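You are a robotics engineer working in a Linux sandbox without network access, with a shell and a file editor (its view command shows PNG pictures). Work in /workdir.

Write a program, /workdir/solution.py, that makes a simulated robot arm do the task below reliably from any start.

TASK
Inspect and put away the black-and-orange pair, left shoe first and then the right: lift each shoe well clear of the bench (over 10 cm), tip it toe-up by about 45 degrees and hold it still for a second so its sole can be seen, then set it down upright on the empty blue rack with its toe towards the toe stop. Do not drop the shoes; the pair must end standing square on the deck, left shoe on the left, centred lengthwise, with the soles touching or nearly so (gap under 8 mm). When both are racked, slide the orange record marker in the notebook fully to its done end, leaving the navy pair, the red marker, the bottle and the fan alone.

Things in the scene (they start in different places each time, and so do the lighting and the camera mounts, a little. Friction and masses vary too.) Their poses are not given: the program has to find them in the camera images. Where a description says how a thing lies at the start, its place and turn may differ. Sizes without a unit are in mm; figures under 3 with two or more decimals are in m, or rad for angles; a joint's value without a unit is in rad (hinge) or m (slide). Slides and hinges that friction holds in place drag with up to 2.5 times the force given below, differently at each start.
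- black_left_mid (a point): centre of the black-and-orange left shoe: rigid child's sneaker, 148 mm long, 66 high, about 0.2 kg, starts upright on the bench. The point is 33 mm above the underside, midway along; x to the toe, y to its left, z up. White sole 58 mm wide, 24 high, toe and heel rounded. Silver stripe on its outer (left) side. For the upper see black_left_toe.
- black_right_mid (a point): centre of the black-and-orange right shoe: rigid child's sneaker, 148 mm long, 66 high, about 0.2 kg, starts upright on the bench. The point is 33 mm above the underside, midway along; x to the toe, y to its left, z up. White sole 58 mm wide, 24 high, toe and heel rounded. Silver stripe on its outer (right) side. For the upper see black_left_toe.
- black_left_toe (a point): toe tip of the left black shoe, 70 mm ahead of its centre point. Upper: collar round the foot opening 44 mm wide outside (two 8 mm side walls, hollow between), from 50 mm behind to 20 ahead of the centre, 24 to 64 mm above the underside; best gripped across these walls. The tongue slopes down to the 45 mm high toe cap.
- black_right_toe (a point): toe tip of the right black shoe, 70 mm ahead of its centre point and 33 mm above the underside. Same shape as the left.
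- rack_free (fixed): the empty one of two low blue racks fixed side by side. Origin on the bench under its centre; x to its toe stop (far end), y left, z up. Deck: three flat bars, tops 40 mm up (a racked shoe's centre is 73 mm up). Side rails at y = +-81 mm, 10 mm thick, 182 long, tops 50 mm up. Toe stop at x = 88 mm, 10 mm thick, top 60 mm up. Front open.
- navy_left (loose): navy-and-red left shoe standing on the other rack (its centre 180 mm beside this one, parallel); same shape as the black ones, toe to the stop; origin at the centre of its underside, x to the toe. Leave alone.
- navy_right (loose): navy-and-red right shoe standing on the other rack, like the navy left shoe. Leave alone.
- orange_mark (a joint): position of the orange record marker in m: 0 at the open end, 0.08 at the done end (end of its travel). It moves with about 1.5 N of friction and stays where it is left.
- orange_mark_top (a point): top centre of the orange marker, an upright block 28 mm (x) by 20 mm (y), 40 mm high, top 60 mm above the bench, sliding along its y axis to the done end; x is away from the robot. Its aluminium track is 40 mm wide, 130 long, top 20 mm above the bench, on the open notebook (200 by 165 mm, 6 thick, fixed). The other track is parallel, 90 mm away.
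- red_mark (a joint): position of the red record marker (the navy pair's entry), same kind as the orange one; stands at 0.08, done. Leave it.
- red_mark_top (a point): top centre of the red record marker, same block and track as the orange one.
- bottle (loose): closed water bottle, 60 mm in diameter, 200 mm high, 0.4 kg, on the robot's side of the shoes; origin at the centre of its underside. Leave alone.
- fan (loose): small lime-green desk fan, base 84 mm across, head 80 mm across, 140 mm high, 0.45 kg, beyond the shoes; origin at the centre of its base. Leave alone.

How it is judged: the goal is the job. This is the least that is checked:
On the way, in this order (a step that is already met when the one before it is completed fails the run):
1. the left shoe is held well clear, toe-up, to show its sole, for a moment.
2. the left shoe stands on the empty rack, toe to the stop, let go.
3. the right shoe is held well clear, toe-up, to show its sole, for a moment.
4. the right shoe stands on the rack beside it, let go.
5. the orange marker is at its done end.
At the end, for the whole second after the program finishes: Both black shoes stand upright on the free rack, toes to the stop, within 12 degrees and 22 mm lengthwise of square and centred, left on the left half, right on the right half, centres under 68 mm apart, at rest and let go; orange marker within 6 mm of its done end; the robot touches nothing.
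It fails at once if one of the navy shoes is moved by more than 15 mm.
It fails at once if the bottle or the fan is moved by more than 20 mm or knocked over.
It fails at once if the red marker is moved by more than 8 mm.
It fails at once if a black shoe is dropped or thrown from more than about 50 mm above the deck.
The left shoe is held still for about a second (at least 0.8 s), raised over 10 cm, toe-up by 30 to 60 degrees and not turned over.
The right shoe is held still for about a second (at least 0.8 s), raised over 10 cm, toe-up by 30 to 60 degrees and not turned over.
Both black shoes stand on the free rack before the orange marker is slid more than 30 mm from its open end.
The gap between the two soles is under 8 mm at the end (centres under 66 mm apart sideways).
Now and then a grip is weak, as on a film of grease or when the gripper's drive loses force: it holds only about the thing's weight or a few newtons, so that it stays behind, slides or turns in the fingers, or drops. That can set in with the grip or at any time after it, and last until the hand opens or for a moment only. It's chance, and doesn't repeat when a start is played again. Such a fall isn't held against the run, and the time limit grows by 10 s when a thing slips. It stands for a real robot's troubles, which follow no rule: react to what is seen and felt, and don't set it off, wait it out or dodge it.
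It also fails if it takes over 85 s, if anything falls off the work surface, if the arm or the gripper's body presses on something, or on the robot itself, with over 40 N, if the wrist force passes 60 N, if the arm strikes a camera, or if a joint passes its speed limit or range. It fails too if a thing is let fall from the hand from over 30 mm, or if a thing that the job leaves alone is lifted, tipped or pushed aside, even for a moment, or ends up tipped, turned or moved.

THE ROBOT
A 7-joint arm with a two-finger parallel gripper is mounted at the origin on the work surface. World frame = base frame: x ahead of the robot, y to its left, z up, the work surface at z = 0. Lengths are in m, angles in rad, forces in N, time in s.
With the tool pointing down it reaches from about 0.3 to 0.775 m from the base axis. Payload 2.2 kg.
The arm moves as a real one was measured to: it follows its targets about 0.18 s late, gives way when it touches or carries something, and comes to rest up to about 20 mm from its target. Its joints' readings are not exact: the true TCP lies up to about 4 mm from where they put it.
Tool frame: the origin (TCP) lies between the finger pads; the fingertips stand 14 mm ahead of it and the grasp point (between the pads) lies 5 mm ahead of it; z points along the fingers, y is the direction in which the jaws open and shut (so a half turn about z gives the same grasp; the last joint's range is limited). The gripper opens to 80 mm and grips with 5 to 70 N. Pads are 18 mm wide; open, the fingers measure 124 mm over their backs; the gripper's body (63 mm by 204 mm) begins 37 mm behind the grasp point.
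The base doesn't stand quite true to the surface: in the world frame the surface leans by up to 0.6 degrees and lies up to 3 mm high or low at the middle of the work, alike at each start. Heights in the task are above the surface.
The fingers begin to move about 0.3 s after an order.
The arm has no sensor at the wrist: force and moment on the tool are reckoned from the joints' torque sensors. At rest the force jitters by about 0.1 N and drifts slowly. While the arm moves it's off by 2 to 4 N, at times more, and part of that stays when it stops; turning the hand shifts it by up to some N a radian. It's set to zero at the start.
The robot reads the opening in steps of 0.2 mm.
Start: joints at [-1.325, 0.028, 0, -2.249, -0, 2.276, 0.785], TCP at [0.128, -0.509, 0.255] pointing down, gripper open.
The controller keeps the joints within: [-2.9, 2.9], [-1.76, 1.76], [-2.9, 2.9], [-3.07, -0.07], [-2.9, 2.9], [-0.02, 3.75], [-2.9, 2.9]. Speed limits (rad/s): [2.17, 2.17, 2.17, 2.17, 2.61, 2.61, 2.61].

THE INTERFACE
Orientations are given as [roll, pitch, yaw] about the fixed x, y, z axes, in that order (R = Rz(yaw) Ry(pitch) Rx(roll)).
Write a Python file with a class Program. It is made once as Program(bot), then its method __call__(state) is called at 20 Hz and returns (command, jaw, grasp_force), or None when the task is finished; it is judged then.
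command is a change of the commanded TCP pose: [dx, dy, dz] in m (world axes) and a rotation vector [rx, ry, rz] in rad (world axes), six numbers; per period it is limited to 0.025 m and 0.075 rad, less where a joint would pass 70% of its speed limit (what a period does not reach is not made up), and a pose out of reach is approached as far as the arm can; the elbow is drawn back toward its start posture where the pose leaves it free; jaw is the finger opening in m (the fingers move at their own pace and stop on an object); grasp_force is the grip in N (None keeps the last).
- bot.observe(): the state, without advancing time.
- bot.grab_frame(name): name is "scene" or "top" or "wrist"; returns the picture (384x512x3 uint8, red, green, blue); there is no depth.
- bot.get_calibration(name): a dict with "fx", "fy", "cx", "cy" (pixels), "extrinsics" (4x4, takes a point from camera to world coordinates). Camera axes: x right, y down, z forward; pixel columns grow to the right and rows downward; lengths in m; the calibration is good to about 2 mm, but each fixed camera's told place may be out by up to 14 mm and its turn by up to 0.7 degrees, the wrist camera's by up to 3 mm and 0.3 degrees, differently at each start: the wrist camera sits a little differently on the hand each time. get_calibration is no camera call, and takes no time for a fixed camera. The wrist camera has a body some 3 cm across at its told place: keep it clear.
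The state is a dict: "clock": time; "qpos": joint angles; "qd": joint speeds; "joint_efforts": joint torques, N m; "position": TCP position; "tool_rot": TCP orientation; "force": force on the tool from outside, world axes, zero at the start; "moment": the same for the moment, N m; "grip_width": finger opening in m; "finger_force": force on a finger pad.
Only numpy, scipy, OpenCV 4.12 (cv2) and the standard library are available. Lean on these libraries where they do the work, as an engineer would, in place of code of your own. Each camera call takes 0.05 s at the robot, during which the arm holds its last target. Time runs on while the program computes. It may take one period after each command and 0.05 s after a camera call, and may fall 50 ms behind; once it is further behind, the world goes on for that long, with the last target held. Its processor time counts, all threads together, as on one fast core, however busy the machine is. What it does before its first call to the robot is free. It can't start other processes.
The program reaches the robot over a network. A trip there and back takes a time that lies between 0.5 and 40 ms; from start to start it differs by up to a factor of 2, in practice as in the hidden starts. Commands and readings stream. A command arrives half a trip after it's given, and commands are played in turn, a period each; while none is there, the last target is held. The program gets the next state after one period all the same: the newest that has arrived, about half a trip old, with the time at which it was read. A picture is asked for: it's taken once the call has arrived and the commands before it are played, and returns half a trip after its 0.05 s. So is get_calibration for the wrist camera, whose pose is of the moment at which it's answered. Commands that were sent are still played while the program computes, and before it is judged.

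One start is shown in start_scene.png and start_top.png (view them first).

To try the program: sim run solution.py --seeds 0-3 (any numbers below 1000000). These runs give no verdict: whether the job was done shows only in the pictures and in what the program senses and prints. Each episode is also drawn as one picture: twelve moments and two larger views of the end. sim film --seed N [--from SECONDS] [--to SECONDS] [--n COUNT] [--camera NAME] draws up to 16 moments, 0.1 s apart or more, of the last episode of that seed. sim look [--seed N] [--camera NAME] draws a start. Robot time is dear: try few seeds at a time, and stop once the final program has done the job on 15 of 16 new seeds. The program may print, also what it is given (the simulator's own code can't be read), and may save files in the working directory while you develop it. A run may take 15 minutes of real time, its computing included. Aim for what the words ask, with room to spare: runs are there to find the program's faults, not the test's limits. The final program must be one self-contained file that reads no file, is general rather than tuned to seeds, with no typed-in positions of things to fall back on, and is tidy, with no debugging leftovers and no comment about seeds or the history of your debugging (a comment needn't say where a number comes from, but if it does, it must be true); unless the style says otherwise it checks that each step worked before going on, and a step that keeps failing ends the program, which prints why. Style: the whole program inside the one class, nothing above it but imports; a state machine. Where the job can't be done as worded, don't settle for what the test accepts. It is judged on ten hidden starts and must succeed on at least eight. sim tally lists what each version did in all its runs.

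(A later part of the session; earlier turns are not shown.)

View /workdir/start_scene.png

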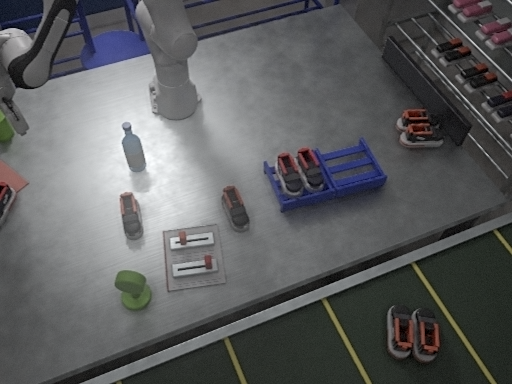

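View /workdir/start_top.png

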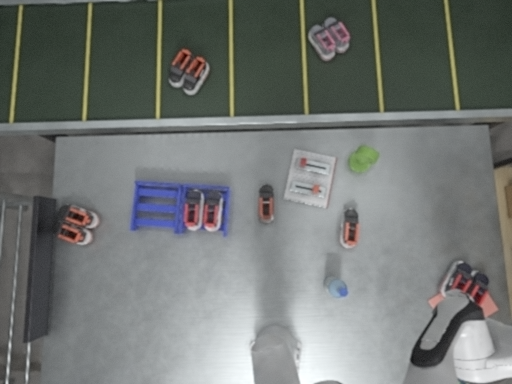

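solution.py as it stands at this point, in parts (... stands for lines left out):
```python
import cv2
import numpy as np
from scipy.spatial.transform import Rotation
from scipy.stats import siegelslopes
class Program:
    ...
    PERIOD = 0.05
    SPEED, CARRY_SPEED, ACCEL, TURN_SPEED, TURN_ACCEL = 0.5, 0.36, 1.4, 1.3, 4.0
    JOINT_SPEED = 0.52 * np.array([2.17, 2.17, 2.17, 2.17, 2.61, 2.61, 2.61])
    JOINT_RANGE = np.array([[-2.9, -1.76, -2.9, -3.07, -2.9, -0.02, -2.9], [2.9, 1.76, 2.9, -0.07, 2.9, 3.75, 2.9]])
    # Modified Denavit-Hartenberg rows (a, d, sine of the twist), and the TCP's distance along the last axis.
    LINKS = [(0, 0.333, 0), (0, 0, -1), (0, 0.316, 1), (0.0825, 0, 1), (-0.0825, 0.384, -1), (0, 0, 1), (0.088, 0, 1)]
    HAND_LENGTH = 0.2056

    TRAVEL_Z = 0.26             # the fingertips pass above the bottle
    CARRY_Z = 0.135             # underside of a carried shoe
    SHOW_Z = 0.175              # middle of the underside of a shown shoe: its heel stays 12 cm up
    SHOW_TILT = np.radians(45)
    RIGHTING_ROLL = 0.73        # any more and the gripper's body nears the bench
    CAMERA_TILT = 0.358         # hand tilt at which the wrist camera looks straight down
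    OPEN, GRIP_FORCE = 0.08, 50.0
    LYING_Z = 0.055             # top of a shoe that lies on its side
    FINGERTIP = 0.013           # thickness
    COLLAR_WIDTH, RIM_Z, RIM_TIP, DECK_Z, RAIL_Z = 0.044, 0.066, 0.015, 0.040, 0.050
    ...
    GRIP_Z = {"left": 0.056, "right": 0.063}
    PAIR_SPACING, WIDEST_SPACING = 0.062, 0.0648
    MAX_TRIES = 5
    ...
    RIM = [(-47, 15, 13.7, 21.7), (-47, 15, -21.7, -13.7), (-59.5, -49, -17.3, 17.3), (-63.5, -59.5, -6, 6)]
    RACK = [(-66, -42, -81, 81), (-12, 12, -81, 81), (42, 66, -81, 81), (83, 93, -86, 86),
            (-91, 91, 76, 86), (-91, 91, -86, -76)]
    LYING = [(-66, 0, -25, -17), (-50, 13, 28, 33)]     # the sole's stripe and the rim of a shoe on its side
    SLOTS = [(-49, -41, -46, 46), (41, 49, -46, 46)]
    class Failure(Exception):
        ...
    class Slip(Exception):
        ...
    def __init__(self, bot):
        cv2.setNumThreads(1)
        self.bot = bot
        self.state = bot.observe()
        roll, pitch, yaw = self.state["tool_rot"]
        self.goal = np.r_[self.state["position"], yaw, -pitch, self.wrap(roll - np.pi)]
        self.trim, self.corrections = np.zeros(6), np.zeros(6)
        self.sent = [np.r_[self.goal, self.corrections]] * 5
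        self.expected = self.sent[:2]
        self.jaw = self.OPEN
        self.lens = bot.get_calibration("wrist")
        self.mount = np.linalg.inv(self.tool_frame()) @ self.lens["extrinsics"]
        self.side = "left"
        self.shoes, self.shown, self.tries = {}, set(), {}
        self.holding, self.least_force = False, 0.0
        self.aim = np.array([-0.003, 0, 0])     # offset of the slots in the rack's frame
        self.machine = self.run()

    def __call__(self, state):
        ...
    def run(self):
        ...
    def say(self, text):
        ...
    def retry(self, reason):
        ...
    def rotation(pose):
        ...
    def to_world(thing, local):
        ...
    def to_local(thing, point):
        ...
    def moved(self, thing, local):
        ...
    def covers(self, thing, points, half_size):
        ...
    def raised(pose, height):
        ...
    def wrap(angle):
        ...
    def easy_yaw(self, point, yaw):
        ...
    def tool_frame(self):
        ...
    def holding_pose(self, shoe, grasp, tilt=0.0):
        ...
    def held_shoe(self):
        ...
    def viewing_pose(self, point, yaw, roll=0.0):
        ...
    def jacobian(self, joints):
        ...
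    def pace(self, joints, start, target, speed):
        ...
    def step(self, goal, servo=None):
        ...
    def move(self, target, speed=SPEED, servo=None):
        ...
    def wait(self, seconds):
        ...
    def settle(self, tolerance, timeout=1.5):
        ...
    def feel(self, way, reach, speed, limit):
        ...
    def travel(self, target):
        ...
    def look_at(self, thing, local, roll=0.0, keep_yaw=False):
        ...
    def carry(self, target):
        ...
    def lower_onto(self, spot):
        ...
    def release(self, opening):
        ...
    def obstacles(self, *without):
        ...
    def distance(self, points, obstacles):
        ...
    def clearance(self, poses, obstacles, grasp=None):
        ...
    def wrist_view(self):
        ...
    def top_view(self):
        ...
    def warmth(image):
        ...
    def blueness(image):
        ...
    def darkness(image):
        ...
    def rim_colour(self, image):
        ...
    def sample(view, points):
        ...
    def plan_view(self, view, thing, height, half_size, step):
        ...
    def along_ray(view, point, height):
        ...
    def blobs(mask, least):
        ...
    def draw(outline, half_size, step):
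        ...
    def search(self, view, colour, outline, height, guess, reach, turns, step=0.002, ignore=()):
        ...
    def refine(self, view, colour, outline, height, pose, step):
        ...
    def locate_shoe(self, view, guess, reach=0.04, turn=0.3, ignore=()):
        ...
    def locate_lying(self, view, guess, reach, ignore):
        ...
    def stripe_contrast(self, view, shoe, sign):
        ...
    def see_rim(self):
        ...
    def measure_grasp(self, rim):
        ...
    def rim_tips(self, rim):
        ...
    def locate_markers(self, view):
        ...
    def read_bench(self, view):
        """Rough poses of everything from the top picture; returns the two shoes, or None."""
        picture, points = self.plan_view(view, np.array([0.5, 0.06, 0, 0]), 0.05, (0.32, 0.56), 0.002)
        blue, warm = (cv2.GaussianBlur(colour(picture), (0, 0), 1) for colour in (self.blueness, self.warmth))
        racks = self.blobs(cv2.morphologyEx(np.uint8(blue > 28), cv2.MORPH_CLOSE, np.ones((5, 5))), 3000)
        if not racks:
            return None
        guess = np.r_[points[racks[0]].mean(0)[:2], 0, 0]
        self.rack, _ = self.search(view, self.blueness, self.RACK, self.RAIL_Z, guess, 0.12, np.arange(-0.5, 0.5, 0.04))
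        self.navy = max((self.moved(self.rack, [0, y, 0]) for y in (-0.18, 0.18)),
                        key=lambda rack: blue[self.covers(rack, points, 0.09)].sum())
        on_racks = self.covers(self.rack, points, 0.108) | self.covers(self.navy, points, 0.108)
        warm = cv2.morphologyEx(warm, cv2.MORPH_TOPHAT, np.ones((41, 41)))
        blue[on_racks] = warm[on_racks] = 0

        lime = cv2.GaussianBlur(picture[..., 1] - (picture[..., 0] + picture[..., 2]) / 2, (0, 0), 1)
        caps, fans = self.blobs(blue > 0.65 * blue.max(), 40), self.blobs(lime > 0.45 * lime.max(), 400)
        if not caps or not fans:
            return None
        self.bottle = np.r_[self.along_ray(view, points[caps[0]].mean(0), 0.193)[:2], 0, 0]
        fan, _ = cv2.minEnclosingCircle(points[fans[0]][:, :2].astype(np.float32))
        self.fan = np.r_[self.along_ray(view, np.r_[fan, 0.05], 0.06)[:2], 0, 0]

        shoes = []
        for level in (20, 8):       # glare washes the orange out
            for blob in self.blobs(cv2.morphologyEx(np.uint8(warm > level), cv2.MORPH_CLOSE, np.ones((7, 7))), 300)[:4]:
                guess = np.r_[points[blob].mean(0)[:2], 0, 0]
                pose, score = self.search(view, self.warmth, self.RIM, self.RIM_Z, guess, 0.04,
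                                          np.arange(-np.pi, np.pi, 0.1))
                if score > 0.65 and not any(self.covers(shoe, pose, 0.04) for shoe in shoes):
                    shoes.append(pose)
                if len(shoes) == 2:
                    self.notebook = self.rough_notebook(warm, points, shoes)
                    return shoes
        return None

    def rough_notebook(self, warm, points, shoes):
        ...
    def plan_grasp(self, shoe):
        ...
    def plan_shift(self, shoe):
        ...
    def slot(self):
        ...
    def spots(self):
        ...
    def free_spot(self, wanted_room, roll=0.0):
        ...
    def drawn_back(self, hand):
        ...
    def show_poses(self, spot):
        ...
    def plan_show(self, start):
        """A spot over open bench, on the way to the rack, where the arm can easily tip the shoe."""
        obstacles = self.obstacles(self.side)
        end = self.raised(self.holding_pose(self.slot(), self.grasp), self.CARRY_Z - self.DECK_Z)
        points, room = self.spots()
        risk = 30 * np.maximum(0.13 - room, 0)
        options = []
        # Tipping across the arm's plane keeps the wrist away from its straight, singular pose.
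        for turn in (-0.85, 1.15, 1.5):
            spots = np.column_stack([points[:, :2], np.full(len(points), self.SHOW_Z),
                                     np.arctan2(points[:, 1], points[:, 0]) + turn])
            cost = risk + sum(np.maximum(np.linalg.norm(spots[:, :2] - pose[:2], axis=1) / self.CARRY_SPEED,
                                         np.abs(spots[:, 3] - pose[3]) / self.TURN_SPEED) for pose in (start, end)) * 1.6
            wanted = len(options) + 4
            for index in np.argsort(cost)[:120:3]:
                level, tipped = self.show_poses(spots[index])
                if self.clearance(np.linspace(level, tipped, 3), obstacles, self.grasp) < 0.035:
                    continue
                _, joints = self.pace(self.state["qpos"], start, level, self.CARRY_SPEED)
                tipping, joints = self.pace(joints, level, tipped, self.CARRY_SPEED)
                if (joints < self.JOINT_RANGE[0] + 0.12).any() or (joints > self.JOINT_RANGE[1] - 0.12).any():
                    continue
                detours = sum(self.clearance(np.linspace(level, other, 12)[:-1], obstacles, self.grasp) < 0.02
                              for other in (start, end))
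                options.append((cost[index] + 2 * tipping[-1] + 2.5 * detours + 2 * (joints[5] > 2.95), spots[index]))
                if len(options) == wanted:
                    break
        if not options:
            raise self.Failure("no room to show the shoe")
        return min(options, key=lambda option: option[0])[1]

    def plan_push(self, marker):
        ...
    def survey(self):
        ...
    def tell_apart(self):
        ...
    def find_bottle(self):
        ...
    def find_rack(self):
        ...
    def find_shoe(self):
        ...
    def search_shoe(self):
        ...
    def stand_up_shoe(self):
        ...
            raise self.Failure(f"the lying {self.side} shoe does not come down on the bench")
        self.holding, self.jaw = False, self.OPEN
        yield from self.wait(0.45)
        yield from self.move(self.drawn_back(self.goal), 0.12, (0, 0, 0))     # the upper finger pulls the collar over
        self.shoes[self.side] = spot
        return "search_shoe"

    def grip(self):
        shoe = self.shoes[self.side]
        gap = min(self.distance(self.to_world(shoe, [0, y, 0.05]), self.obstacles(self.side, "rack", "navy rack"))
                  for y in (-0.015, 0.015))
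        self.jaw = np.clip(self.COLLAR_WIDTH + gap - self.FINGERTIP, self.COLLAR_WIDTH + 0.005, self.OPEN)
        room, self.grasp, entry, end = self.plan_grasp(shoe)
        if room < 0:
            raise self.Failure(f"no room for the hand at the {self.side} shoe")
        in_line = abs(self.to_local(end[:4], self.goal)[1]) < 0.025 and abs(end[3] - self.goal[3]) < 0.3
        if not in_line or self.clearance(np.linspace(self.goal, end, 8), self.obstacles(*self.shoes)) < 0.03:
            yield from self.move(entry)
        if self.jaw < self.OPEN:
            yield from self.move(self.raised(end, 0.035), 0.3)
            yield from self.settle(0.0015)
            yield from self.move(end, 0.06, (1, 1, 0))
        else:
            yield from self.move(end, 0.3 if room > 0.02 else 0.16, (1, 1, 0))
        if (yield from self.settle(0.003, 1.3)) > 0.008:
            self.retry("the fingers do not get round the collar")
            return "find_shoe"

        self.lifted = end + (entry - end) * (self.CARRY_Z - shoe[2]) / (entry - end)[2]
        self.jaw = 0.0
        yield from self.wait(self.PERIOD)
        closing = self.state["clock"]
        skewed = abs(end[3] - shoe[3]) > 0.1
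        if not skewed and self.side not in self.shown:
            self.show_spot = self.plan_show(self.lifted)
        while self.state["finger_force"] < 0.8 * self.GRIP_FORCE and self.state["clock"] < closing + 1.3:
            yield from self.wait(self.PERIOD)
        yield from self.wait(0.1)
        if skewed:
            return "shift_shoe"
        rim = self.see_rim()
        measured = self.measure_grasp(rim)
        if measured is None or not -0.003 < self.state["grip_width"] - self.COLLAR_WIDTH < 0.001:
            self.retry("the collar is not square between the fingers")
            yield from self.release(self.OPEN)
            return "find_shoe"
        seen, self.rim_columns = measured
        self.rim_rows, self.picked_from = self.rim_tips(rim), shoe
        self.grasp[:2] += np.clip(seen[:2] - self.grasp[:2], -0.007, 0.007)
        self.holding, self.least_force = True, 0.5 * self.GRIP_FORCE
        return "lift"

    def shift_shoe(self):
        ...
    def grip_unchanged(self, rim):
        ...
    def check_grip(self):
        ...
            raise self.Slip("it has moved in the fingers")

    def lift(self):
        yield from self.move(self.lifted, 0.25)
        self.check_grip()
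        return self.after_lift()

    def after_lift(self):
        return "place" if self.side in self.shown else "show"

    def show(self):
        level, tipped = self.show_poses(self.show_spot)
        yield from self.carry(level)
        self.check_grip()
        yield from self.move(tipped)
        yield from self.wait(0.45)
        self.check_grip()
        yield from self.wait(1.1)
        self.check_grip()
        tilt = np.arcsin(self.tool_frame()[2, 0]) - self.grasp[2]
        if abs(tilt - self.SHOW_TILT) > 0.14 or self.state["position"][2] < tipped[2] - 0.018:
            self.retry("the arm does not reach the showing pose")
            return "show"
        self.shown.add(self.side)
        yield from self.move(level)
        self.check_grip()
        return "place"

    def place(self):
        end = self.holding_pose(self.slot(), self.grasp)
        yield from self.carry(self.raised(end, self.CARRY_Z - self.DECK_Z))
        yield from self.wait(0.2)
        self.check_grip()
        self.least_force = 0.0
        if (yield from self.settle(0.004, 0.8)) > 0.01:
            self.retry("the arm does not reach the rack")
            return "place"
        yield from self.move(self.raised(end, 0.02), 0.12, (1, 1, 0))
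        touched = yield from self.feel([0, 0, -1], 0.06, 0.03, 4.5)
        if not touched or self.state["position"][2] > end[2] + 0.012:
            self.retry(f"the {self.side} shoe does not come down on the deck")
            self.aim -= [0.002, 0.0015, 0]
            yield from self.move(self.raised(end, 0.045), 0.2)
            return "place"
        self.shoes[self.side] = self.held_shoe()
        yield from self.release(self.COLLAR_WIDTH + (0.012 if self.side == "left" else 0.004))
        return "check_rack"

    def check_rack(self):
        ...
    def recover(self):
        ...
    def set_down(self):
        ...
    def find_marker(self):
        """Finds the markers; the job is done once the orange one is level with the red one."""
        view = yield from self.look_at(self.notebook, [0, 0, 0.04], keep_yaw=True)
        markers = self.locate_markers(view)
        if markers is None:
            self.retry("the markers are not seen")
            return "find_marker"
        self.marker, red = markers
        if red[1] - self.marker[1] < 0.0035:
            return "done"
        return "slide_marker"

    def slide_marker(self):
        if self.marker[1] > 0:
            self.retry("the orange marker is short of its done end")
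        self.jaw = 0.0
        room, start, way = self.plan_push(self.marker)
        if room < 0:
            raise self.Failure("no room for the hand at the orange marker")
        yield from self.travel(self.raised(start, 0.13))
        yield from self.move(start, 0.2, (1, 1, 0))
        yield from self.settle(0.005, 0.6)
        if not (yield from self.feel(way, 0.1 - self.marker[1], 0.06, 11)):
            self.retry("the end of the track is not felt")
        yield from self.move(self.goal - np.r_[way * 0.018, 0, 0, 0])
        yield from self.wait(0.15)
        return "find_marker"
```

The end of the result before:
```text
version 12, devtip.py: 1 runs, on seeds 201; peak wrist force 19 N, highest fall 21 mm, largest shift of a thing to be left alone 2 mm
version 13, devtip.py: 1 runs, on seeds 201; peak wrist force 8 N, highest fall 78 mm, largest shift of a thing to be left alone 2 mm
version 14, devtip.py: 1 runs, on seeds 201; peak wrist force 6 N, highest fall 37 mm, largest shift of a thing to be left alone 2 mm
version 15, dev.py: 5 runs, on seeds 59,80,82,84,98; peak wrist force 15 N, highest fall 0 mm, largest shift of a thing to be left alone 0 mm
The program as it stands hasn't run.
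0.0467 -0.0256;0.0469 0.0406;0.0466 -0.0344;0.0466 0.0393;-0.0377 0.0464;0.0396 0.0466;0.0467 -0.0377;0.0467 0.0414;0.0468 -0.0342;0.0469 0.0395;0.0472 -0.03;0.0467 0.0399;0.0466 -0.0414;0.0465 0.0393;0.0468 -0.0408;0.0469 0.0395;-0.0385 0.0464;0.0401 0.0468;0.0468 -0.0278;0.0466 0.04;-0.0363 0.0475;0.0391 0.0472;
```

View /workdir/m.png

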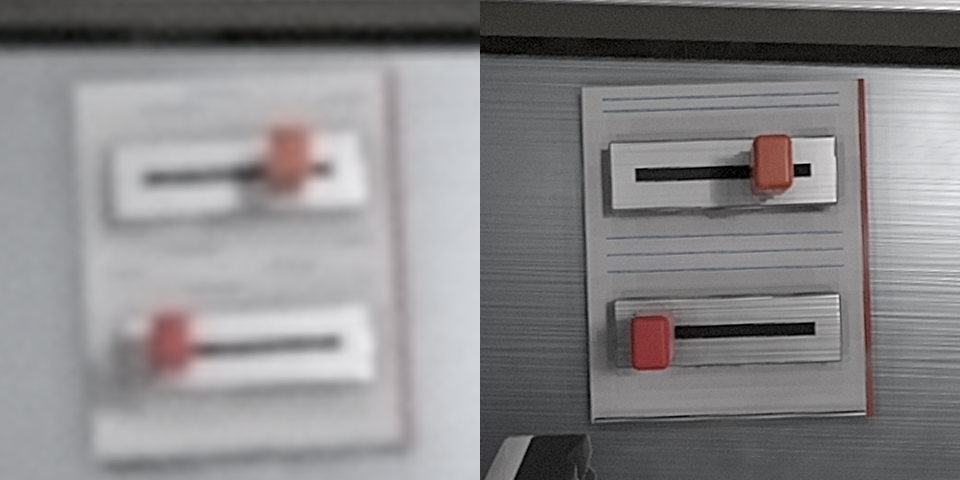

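```bash
cd /workdir && cat > e4.py <<'E'
exec(open('ed.py').read())
rep('''        if self.marker[1] > 0:
            self.retry("the orange marker is short of its done end")
        self.jaw = 0.0
''','''        self.jaw, self.pushed = 0.0, True
''')
rep('''            return "done"
        return "slide_marker"
''','''            return "done"
        if self.pushed:
            self.retry("the orange marker is short of its done end")
        return "slide_marker"
''')
rep('''        self.holding, self.least_force = False, 0.0
        self.aim''','''        self.rack = self.navy = self.bottle = self.fan = self.notebook = None
        self.holding, self.least_force, self.pushed = False, 0.0, False
        self.aim''')
rep('''        picture, points = self.plan_view(view, np.array([0.5, 0.06, 0, 0]), 0.05, (0.32, 0.56), 0.002)''',
    '''        picture, points = self.plan_view(view, self.WORK_CENTRE, 0.05, self.WORK_HALF_SIZE, 0.002)''')
rep('''    TRAVEL_Z = 0.26 ''','''    WORK_CENTRE, WORK_HALF_SIZE = np.array([0.5, 0.06, 0, 0]), (0.32, 0.56)     # the part of the bench that is searched
    TRAVEL_Z = 0.26 ''')
rep('''    def after_lift(self):
        return "place" if self.side in self.shown else "show"
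''','''    def after_lift(self):
        """A shoe that has been shown once goes straight to the rack."""
        return "place" if self.side in self.shown else "show"
''')
rep('''    def grip(self):
''','''    def grip(self):
        """Closes the fingers across the collar and notes how the shoe sits in them."""
''')
rep('''    def show(self):
''','''    def show(self):
        """Tips the shoe toe-up over open bench, holds it still and levels it again."""
''')
rep('''    def place(self):
''','''    def place(self):
        """Lowers the shoe into its slot until the deck is felt, and lets go."""
''')
rep('''    def slide_marker(self):
''','''    def slide_marker(self):
        """Pushes the orange marker with closed fingers until the end of its track is felt."""
''')
save()
E
python e4.py; awk 'length>120{print FILENAME": "FNR}' solution.py; python -m pyflakes solution.py; python - <<'E'
import re
s=open('/workdir/solution.py').read()
for n in set(re.findall(r'def (\w+)',s))|set(re.findall(r'\b[A-Z][A-Z_]{2,}\b',s))|set(re.findall(r'self\.(\w+)',s)):
    if len(re.findall(r'\b'+n+r'\b',s))<2: print(n)
E
grep -n "#" solution.py
```

```text
solution.py: 657
__call__
CC_STAT_AREA
INTER_LINEAR
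__init__
TM_CCOEFF_NORMED
MOTION_AFFINE
MORPH_TOPHAT
MORPH_BLACKHAT
24:    # Modified Denavit-Hartenberg rows (a, d, sine of the twist), and the TCP's distance along the last axis.
28:    WORK_CENTRE, WORK_HALF_SIZE = np.array([0.5, 0.06, 0, 0]), (0.32, 0.56)     # the part of the bench that is searched
29:    TRAVEL_Z = 0.26             # the fingertips pass above the bottle
30:    CARRY_Z = 0.135             # underside of a carried shoe
31:    SHOW_Z = 0.175              # middle of the underside of a shown shoe: its heel stays 12 cm up
33:    RIGHTING_ROLL = 0.73        # any more and the gripper's body nears the bench
34:    CAMERA_TILT = 0.358         # hand tilt at which the wrist camera looks straight down
36:    LYING_Z = 0.055             # top of a shoe that lies on its side
37:    FINGERTIP = 0.013           # thickness
39:    # The right shoe is held higher, so that only a thin fingertip goes between the two collars.
44:    # Outlines seen from above, as rectangles (x0, x1, y0, y1) in mm.
48:    LYING = [(-66, 0, -25, -17), (-50, 13, 28, 33)]     # the sole's stripe and the rim of a shoe on its side
73:        self.aim = np.array([-0.003, 0, 0])     # offset of the slots in the rack's frame
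103:    # ------------------------------------------------------------------ geometry
172:    # -------------------------------------------------------------------- motion
297:    # ----------------------------------------------------------------- clearance
339:    # -------------------------------------------------------------------- vision
549:        for level in (20, 8):       # glare washes the orange out
573:    # ------------------------------------------------------------------ planning
652:        # Tipping across the arm's plane keeps the wrist away from its straight, singular pose.
688:    # -------------------------------------------------------------------- states
806:        yield from self.move(self.drawn_back(self.goal), 0.12, (0, 0, 0))     # the upper finger pulls the collar over
```

```bash
cd /workdir && python - <<'E'
exec(open('ed.py').read())
rep('''            cost = risk + sum(np.maximum(np.linalg.norm(spots[:, :2] - pose[:2], axis=1) / self.CARRY_SPEED,
                                         np.abs(spots[:, 3] - pose[3]) / self.TURN_SPEED) for pose in (start, end)) * 1.6
''','''            cost = risk + 1.6 * sum(np.maximum(np.linalg.norm(spots[:, :2] - pose[:2], axis=1) / self.CARRY_SPEED,
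                                               np.abs(spots[:, 3] - pose[3]) / self.TURN_SPEED)
                                    for pose in (start, end))
''')
save()
E
awk 'length>120{print FILENAME": "FNR}' solution.py; md5sum solution.py; sim run solution.py --seeds 300-307 > v1.log 2>&1; grep -vE " s  (survey|tell_apart|find_bottle|find_rack|find_shoe|check_rack|slide_marker|lift|grip|show|place|find_marker)$|printed:" v1.log
```

```text
1a18f76ef808587b49888b078e5ce135  solution.py
seed 300: ran (72.37 s, 0.37 s of it while the program computed)
  peaks (forces smoothed over 0.04 s; joint_speed as a share of its limit): {'wrist_N': 8.55, 'joint_speed': 0.53}
     30.0 s  shift_shoe
     30.0 s  the right shoe stands too close to something
     38.8 s  shift_shoe
     38.8 s  the right shoe stands too close to something
     71.0 s  job done
seed 301: ran (62.16 s, 0.25 s of it while the program computed)
  peaks (forces smoothed over 0.04 s; joint_speed as a share of its limit): {'wrist_N': 9.77, 'joint_speed': 0.58}
     60.9 s  job done
seed 302: ran (58.28 s, 0.31 s of it while the program computed)
  peaks (forces smoothed over 0.04 s; joint_speed as a share of its limit): {'wrist_N': 12.62, 'joint_speed': 0.67}
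     57.0 s  job done
seed 303: ran (58.23 s, 0.33 s of it while the program computed)
  peaks (forces smoothed over 0.04 s; joint_speed as a share of its limit): {'wrist_N': 14.08, 'joint_speed': 0.52}
     56.9 s  job done
seed 304: ran (58.48 s, 0.3 s of it while the program computed)
  peaks (forces smoothed over 0.04 s; joint_speed as a share of its limit): {'wrist_N': 9.62, 'joint_speed': 0.58}
     57.2 s  job done
seed 305: ran (61.02 s, 0.35 s of it while the program computed)
  peaks (forces smoothed over 0.04 s; joint_speed as a share of its limit): {'wrist_N': 12.46, 'joint_speed': 0.61}
     59.7 s  job done
seed 306: ran (66.53 s, 0.45 s of it while the program computed)
  peaks (forces smoothed over 0.04 s; joint_speed as a share of its limit): {'wrist_N': 12.92, 'joint_speed': 0.61}
     11.3 s  recover
     11.3 s  left shoe: the grip has lost force
     11.4 s  set_down
     65.2 s  job done
seed 307: ran (56.67 s, 0.34 s of it while the program computed)
  peaks (forces smoothed over 0.04 s; joint_speed as a share of its limit): {'wrist_N': 8.82, 'joint_speed': 0.57}
     55.3 s  job done
seed 300 drawn, picture: /workdir/pics/film_41_300.png
seed 301 drawn, picture: /workdir/pics/film_41_301.png
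seed 302 drawn, picture: /workdir/pics/film_41_302.png
seed 303 drawn, picture: /workdir/pics/film_41_303.png
seed 304 drawn, picture: /workdir/pics/film_41_304.png
seed 305 drawn, picture: /workdir/pics/film_41_305.png
seed 306 drawn, picture: /workdir/pics/film_41_306.png
seed 307 drawn, picture: /workdir/pics/film_41_307.png
8 run
```

View /workdir/pics/film_41_300.png

```bash
cd /workdir && sim tally | tail -2; sed -n 1,30p v1.log; sim film --seed 300 --from 26 --to 44 --n 16 --camera top
```

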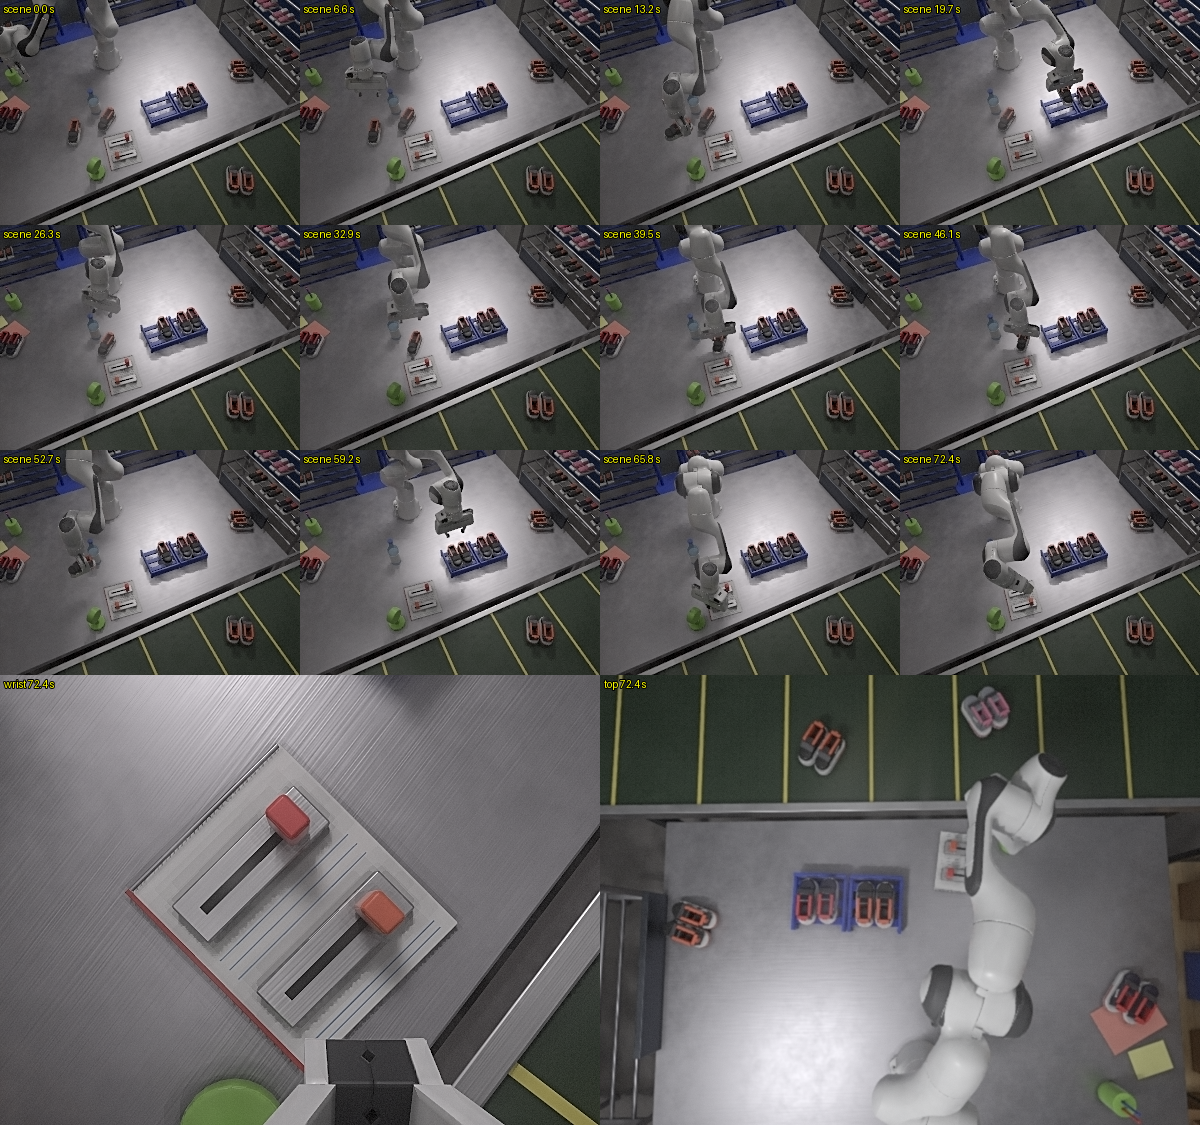

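```text
version 15, dev.py: 5 runs, on seeds 59,80,82,84,98; peak wrist force 15 N, highest fall 0 mm, largest shift of a thing to be left alone 0 mm
version 16, solution.py as it stands: 8 runs, on seeds 300-307; peak wrist force 14 N, highest fall 1 mm, largest shift of a thing to be left alone 0 mm
seed 300: ran (72.37 s, 0.37 s of it while the program computed)
  peaks (forces smoothed over 0.04 s; joint_speed as a share of its limit): {'wrist_N': 8.55, 'joint_speed': 0.53}
  printed:
      0.0 s  survey
      0.0 s  tell_apart
      2.0 s  find_bottle
      3.5 s  find_rack
      5.1 s  find_shoe
      7.2 s  grip
     10.5 s  lift
     11.5 s  show
     16.9 s  place
     23.3 s  check_rack
     24.5 s  find_shoe
     26.0 s  grip
     30.0 s  shift_shoe
     30.0 s  the right shoe stands too close to something
     32.5 s  find_shoe
     34.1 s  grip
     38.8 s  shift_shoe
     38.8 s  the right shoe stands too close to something
     41.5 s  find_shoe
     42.8 s  grip
     46.1 s  lift
     47.1 s  show
     52.5 s  place
     58.6 s  check_rack
     59.9 s  find_marker
     61.5 s  slide_marker
     68.7 s  find_marker
picture: /workdir/pics/part_2_300.png
```

```bash
cd /workdir && sim run solution.py --seeds 308-315 > v2.log 2>&1; grep -vE " s  (survey|tell_apart|find_bottle|find_rack|find_shoe|check_rack|slide_marker|lift|grip|show|place|find_marker)$|printed:" v2.log; sim tally | tail -1
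```

```text
seed 308: ran (67.55 s, 0.46 s of it while the program computed)
  peaks (forces smoothed over 0.04 s; joint_speed as a share of its limit): {'wrist_N': 7.65, 'joint_speed': 0.68}
     11.4 s  recover
     11.4 s  left shoe: the grip has lost force
     11.5 s  set_down
     25.7 s  recover
     25.7 s  left shoe: the grip has lost force
     25.8 s  set_down
     36.4 s  recover
     36.4 s  right shoe: the grip has lost force
     36.5 s  set_down
     66.2 s  job done
seed 309: ran (60.46 s, 0.28 s of it while the program computed)
  peaks (forces smoothed over 0.04 s; joint_speed as a share of its limit): {'wrist_N': 8.51, 'joint_speed': 0.55}
     59.1 s  job done
seed 310: ran (56.9 s, 0.4 s of it while the program computed)
  peaks (forces smoothed over 0.04 s; joint_speed as a share of its limit): {'wrist_N': 14.2, 'joint_speed': 0.55}
     55.6 s  job done
seed 311: ran (62.63 s, 0.52 s of it while the program computed)
  peaks (forces smoothed over 0.04 s; joint_speed as a share of its limit): {'wrist_N': 10.07, 'joint_speed': 0.51}
     11.4 s  recover
     11.4 s  left shoe: the grip has lost force
     11.5 s  set_down
     61.3 s  job done
seed 312: ran (76.16 s, 0.49 s of it while the program computed)
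  peaks (forces smoothed over 0.04 s; joint_speed as a share of its limit): {'wrist_N': 8.0, 'joint_speed': 0.54}
     34.5 s  recover
     34.5 s  right shoe: the grip has lost force
     34.6 s  set_down
     44.6 s  recover
     44.6 s  right shoe: it has moved in the fingers
     44.7 s  set_down
     74.9 s  job done
seed 313: ran (57.73 s, 0.27 s of it while the program computed)
  peaks (forces smoothed over 0.04 s; joint_speed as a share of its limit): {'wrist_N': 11.81, 'joint_speed': 0.69}
     56.4 s  job done
seed 314: ran (62.43 s, 0.28 s of it while the program computed)
  peaks (forces smoothed over 0.04 s; joint_speed as a share of its limit): {'wrist_N': 8.37, 'joint_speed': 0.59}
     11.2 s  recover
     11.2 s  left shoe: the grip has lost force
     11.3 s  set_down
     61.1 s  job done
seed 315: ran (68.54 s, 0.33 s of it while the program computed)
  peaks (forces smoothed over 0.04 s; joint_speed as a share of its limit): {'wrist_N': 10.92, 'joint_speed': 0.6}
     19.4 s  recover
     19.4 s  left shoe: the grip has lost force
     19.5 s  set_down
     67.2 s  job done
seed 308 drawn, picture: /workdir/pics/film_49_308.png
seed 309 drawn, picture: /workdir/pics/film_49_309.png
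seed 310 drawn, picture: /workdir/pics/film_49_310.png
seed 311 drawn, picture: /workdir/pics/film_49_311.png
seed 312 drawn, picture: /workdir/pics/film_49_312.png
seed 313 drawn, picture: /workdir/pics/film_49_313.png
seed 314 drawn, picture: /workdir/pics/film_49_314.png
seed 315 drawn, picture: /workdir/pics/film_49_315.png
8 run
version 16, solution.py as it stands: 16 runs, on seeds 300-315; peak wrist force 14 N, highest fall 1 mm, largest shift of a thing to be left alone 0 mm
```

```bash
cd /workdir && python - <<'E'
import cv2,numpy as np,glob
o=[]
for s in range(300,316):
    i=cv2.imread(glob.glob(f'pics/film_4?_{s}.png')[0]);w=i[675:,:600];t=i[675:,600:]
    b=(t[...,0].astype(int)-np.maximum(t[...,1],t[...,2])>35).astype('u1');b[:,:70]=0;b[:,560:]=0;b[340:]=0
    b=cv2.dilate(b,np.ones((9,9)));n,l,st,c=cv2.connectedComponentsWithStats(b);k=1+st[1:,4].argmax();x,y=int(st[k,0]+st[k,2]/2),int(st[k,1]+st[k,3]/2)
    r=cv2.resize(t[y-42:y+42,x-70:x+70],(300,180),interpolation=cv2.INTER_CUBIC);m=cv2.resize(w[45:405,120:480],(180,180),interpolation=cv2.INTER_AREA)
    p=np.hstack([r,m]);cv2.putText(p,str(s),(3,15),0,.55,(0,255,255),2);o.append(p)
cv2.imwrite('m.png',np.vstack([np.hstack(o[i:i+4]) for i in range(0,16,4)]))
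E
for s in 308 312 315; do awk "/^seed $s: ran/{f=1;print;next} /^seed/{f=0} f" v2.log | tr -s ' ' | tr '\n' '|'; echo; echo; done; sim film --seed 315 --from 14 --to 34 --n 16
```

View /workdir/m.png

```text
seed 308: ran (67.55 s, 0.46 s of it while the program computed)| peaks (forces smoothed over 0.04 s; joint_speed as a share of its limit): {'wrist_N': 7.65, 'joint_speed': 0.68}| printed:| 0.0 s survey| 0.0 s tell_apart| 4.5 s find_bottle| 4.5 s find_rack| 6.0 s find_shoe| 8.2 s grip| 11.4 s lift| 11.4 s recover| 11.4 s left shoe: the grip has lost force| 11.5 s set_down| 13.2 s find_shoe| 14.2 s grip| 17.0 s lift| 18.0 s show| 23.1 s place| 25.7 s recover| 25.7 s left shoe: the grip has lost force| 25.8 s set_down| 28.8 s check_rack| 30.0 s find_shoe| 33.0 s grip| 36.4 s lift| 36.4 s recover| 36.4 s right shoe: the grip has lost force| 36.5 s set_down| 38.1 s find_shoe| 39.3 s grip| 42.6 s lift| 43.5 s show| 48.1 s place| 55.9 s check_rack| 57.1 s find_marker| 59.0 s slide_marker| 64.1 s find_marker| 66.2 s job done|

seed 312: ran (76.16 s, 0.49 s of it while the program computed)| peaks (forces smoothed over 0.04 s; joint_speed as a share of its limit): {'wrist_N': 8.0, 'joint_speed': 0.54}| printed:| 0.0 s survey| 0.0 s tell_apart| 3.5 s find_bottle| 5.4 s find_rack| 7.7 s find_shoe| 9.5 s grip| 13.2 s lift| 14.1 s show| 19.7 s place| 27.0 s check_rack| 28.2 s find_shoe| 30.4 s grip| 34.4 s lift| 34.5 s recover| 34.5 s right shoe: the grip has lost force| 34.6 s set_down| 36.2 s find_shoe| 37.6 s grip| 41.4 s lift| 42.4 s show| 44.6 s recover| 44.6 s right shoe: it has moved in the fingers| 44.7 s set_down| 48.2 s find_shoe| 49.5 s grip| 53.1 s lift| 54.1 s show| 58.3 s place| 65.3 s check_rack| 66.6 s find_marker| 68.1 s slide_marker| 72.7 s find_marker| 74.9 s job done|

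seed 315: ran (68.54 s, 0.33 s of it while the program computed)| peaks (forces smoothed over 0.04 s; joint_speed as a share of its limit): {'wrist_N': 10.92, 'joint_speed': 0.6}| printed:| 0.0 s survey| 0.0 s tell_apart| 3.2 s find_bottle| 4.5 s find_rack| 7.3 s find_shoe| 10.2 s grip| 14.2 s lift| 15.1 s show| 19.4 s recover| 19.4 s left shoe: the grip has lost force| 19.5 s set_down| 23.0 s find_shoe| 24.3 s grip| 27.7 s lift| 28.6 s place| 36.6 s check_rack| 37.9 s find_shoe| 40.0 s grip| 43.8 s lift| 44.8 s show| 50.2 s place| 57.2 s check_rack| 58.5 s find_marker| 60.3 s slide_marker| 65.1 s find_marker| 67.2 s job done|

picture: /workdir/pics/part_3_315.png
```

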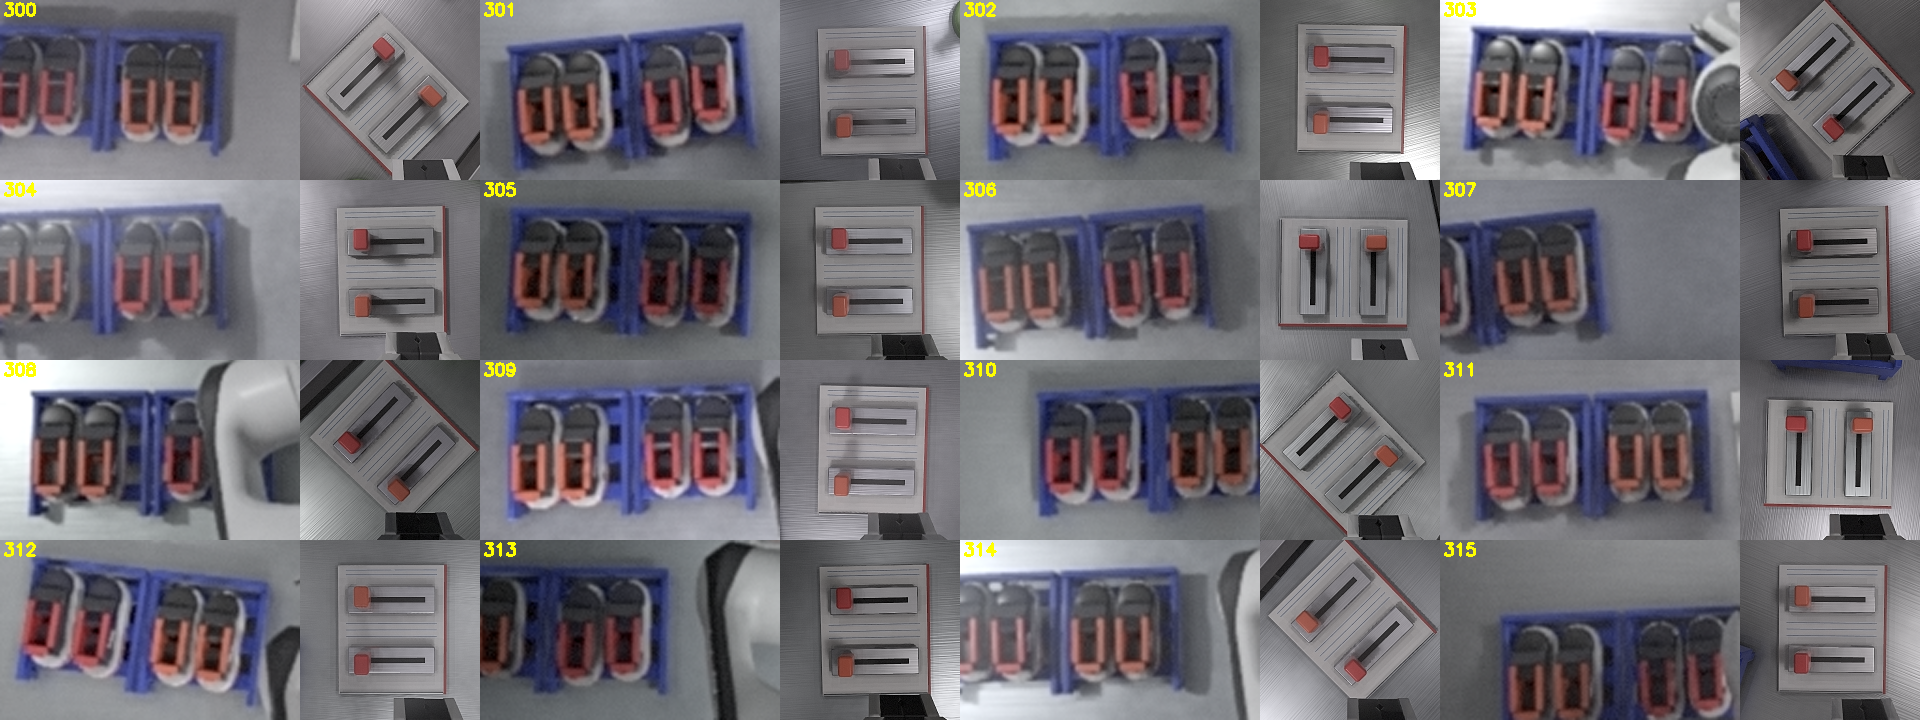

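```bash
cd /workdir && sim film --seed 315 --from 17 --to 20 --n 16 && python - <<'E'
import cv2,numpy as np,glob
cv2.imwrite('m.png',np.hstack([cv2.resize(cv2.imread(glob.glob(f'pics/film_4?_{s}.png')[0])[775:975,660:960],None,fx=2,fy=2,interpolation=cv2.INTER_CUBIC) for s in(304,310,313)]))
E
cp $(ls -t pics/part_*_315.png | head -1) m2.png; md5sum solution.py; sed -n 1,8p solution.py
```

View /workdir/m.png

View /workdir/m2.png

```text
picture: /workdir/pics/part_4_315.png
1a18f76ef808587b49888b078e5ce135  solution.py
import cv2
import numpy as np
from scipy.spatial.transform import Rotation
from scipy.stats import siegelslopes


class Program:
    """Inspects and racks the black-and-orange shoes, then slides the orange marker.
```

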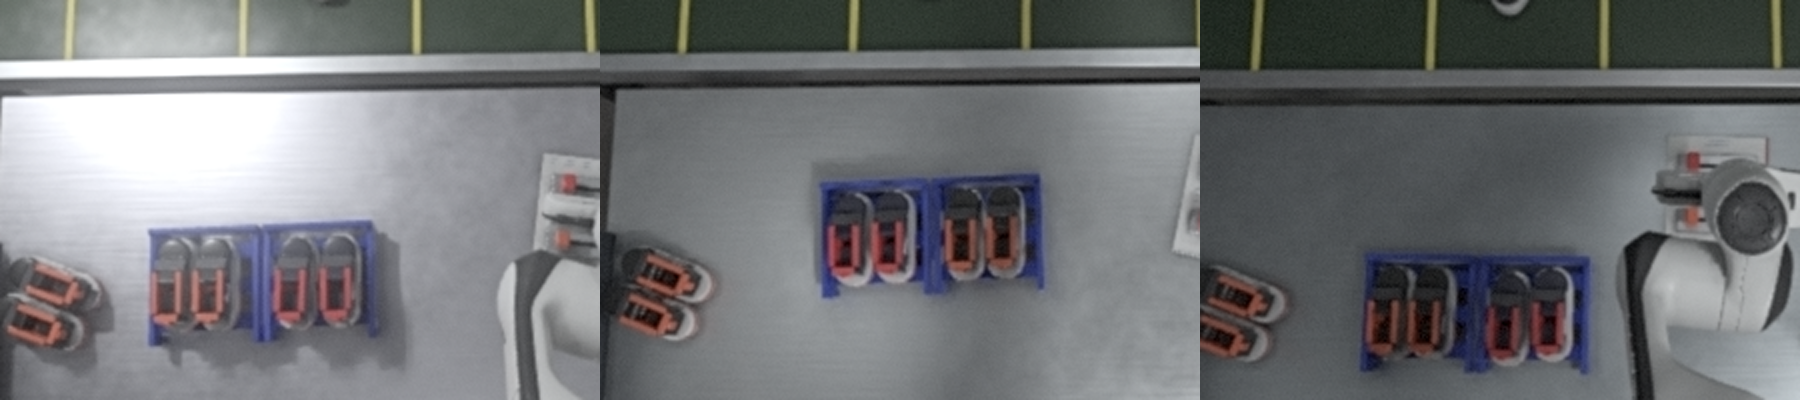

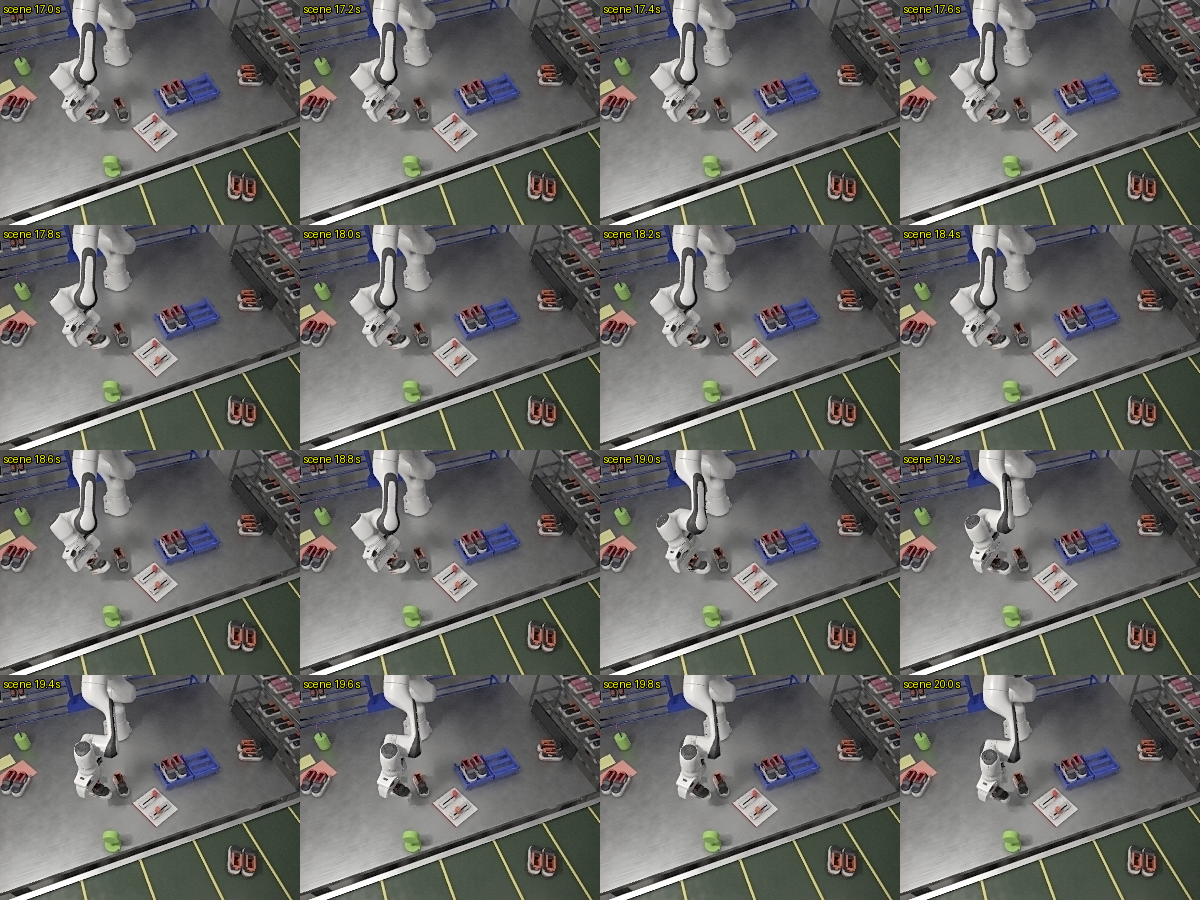

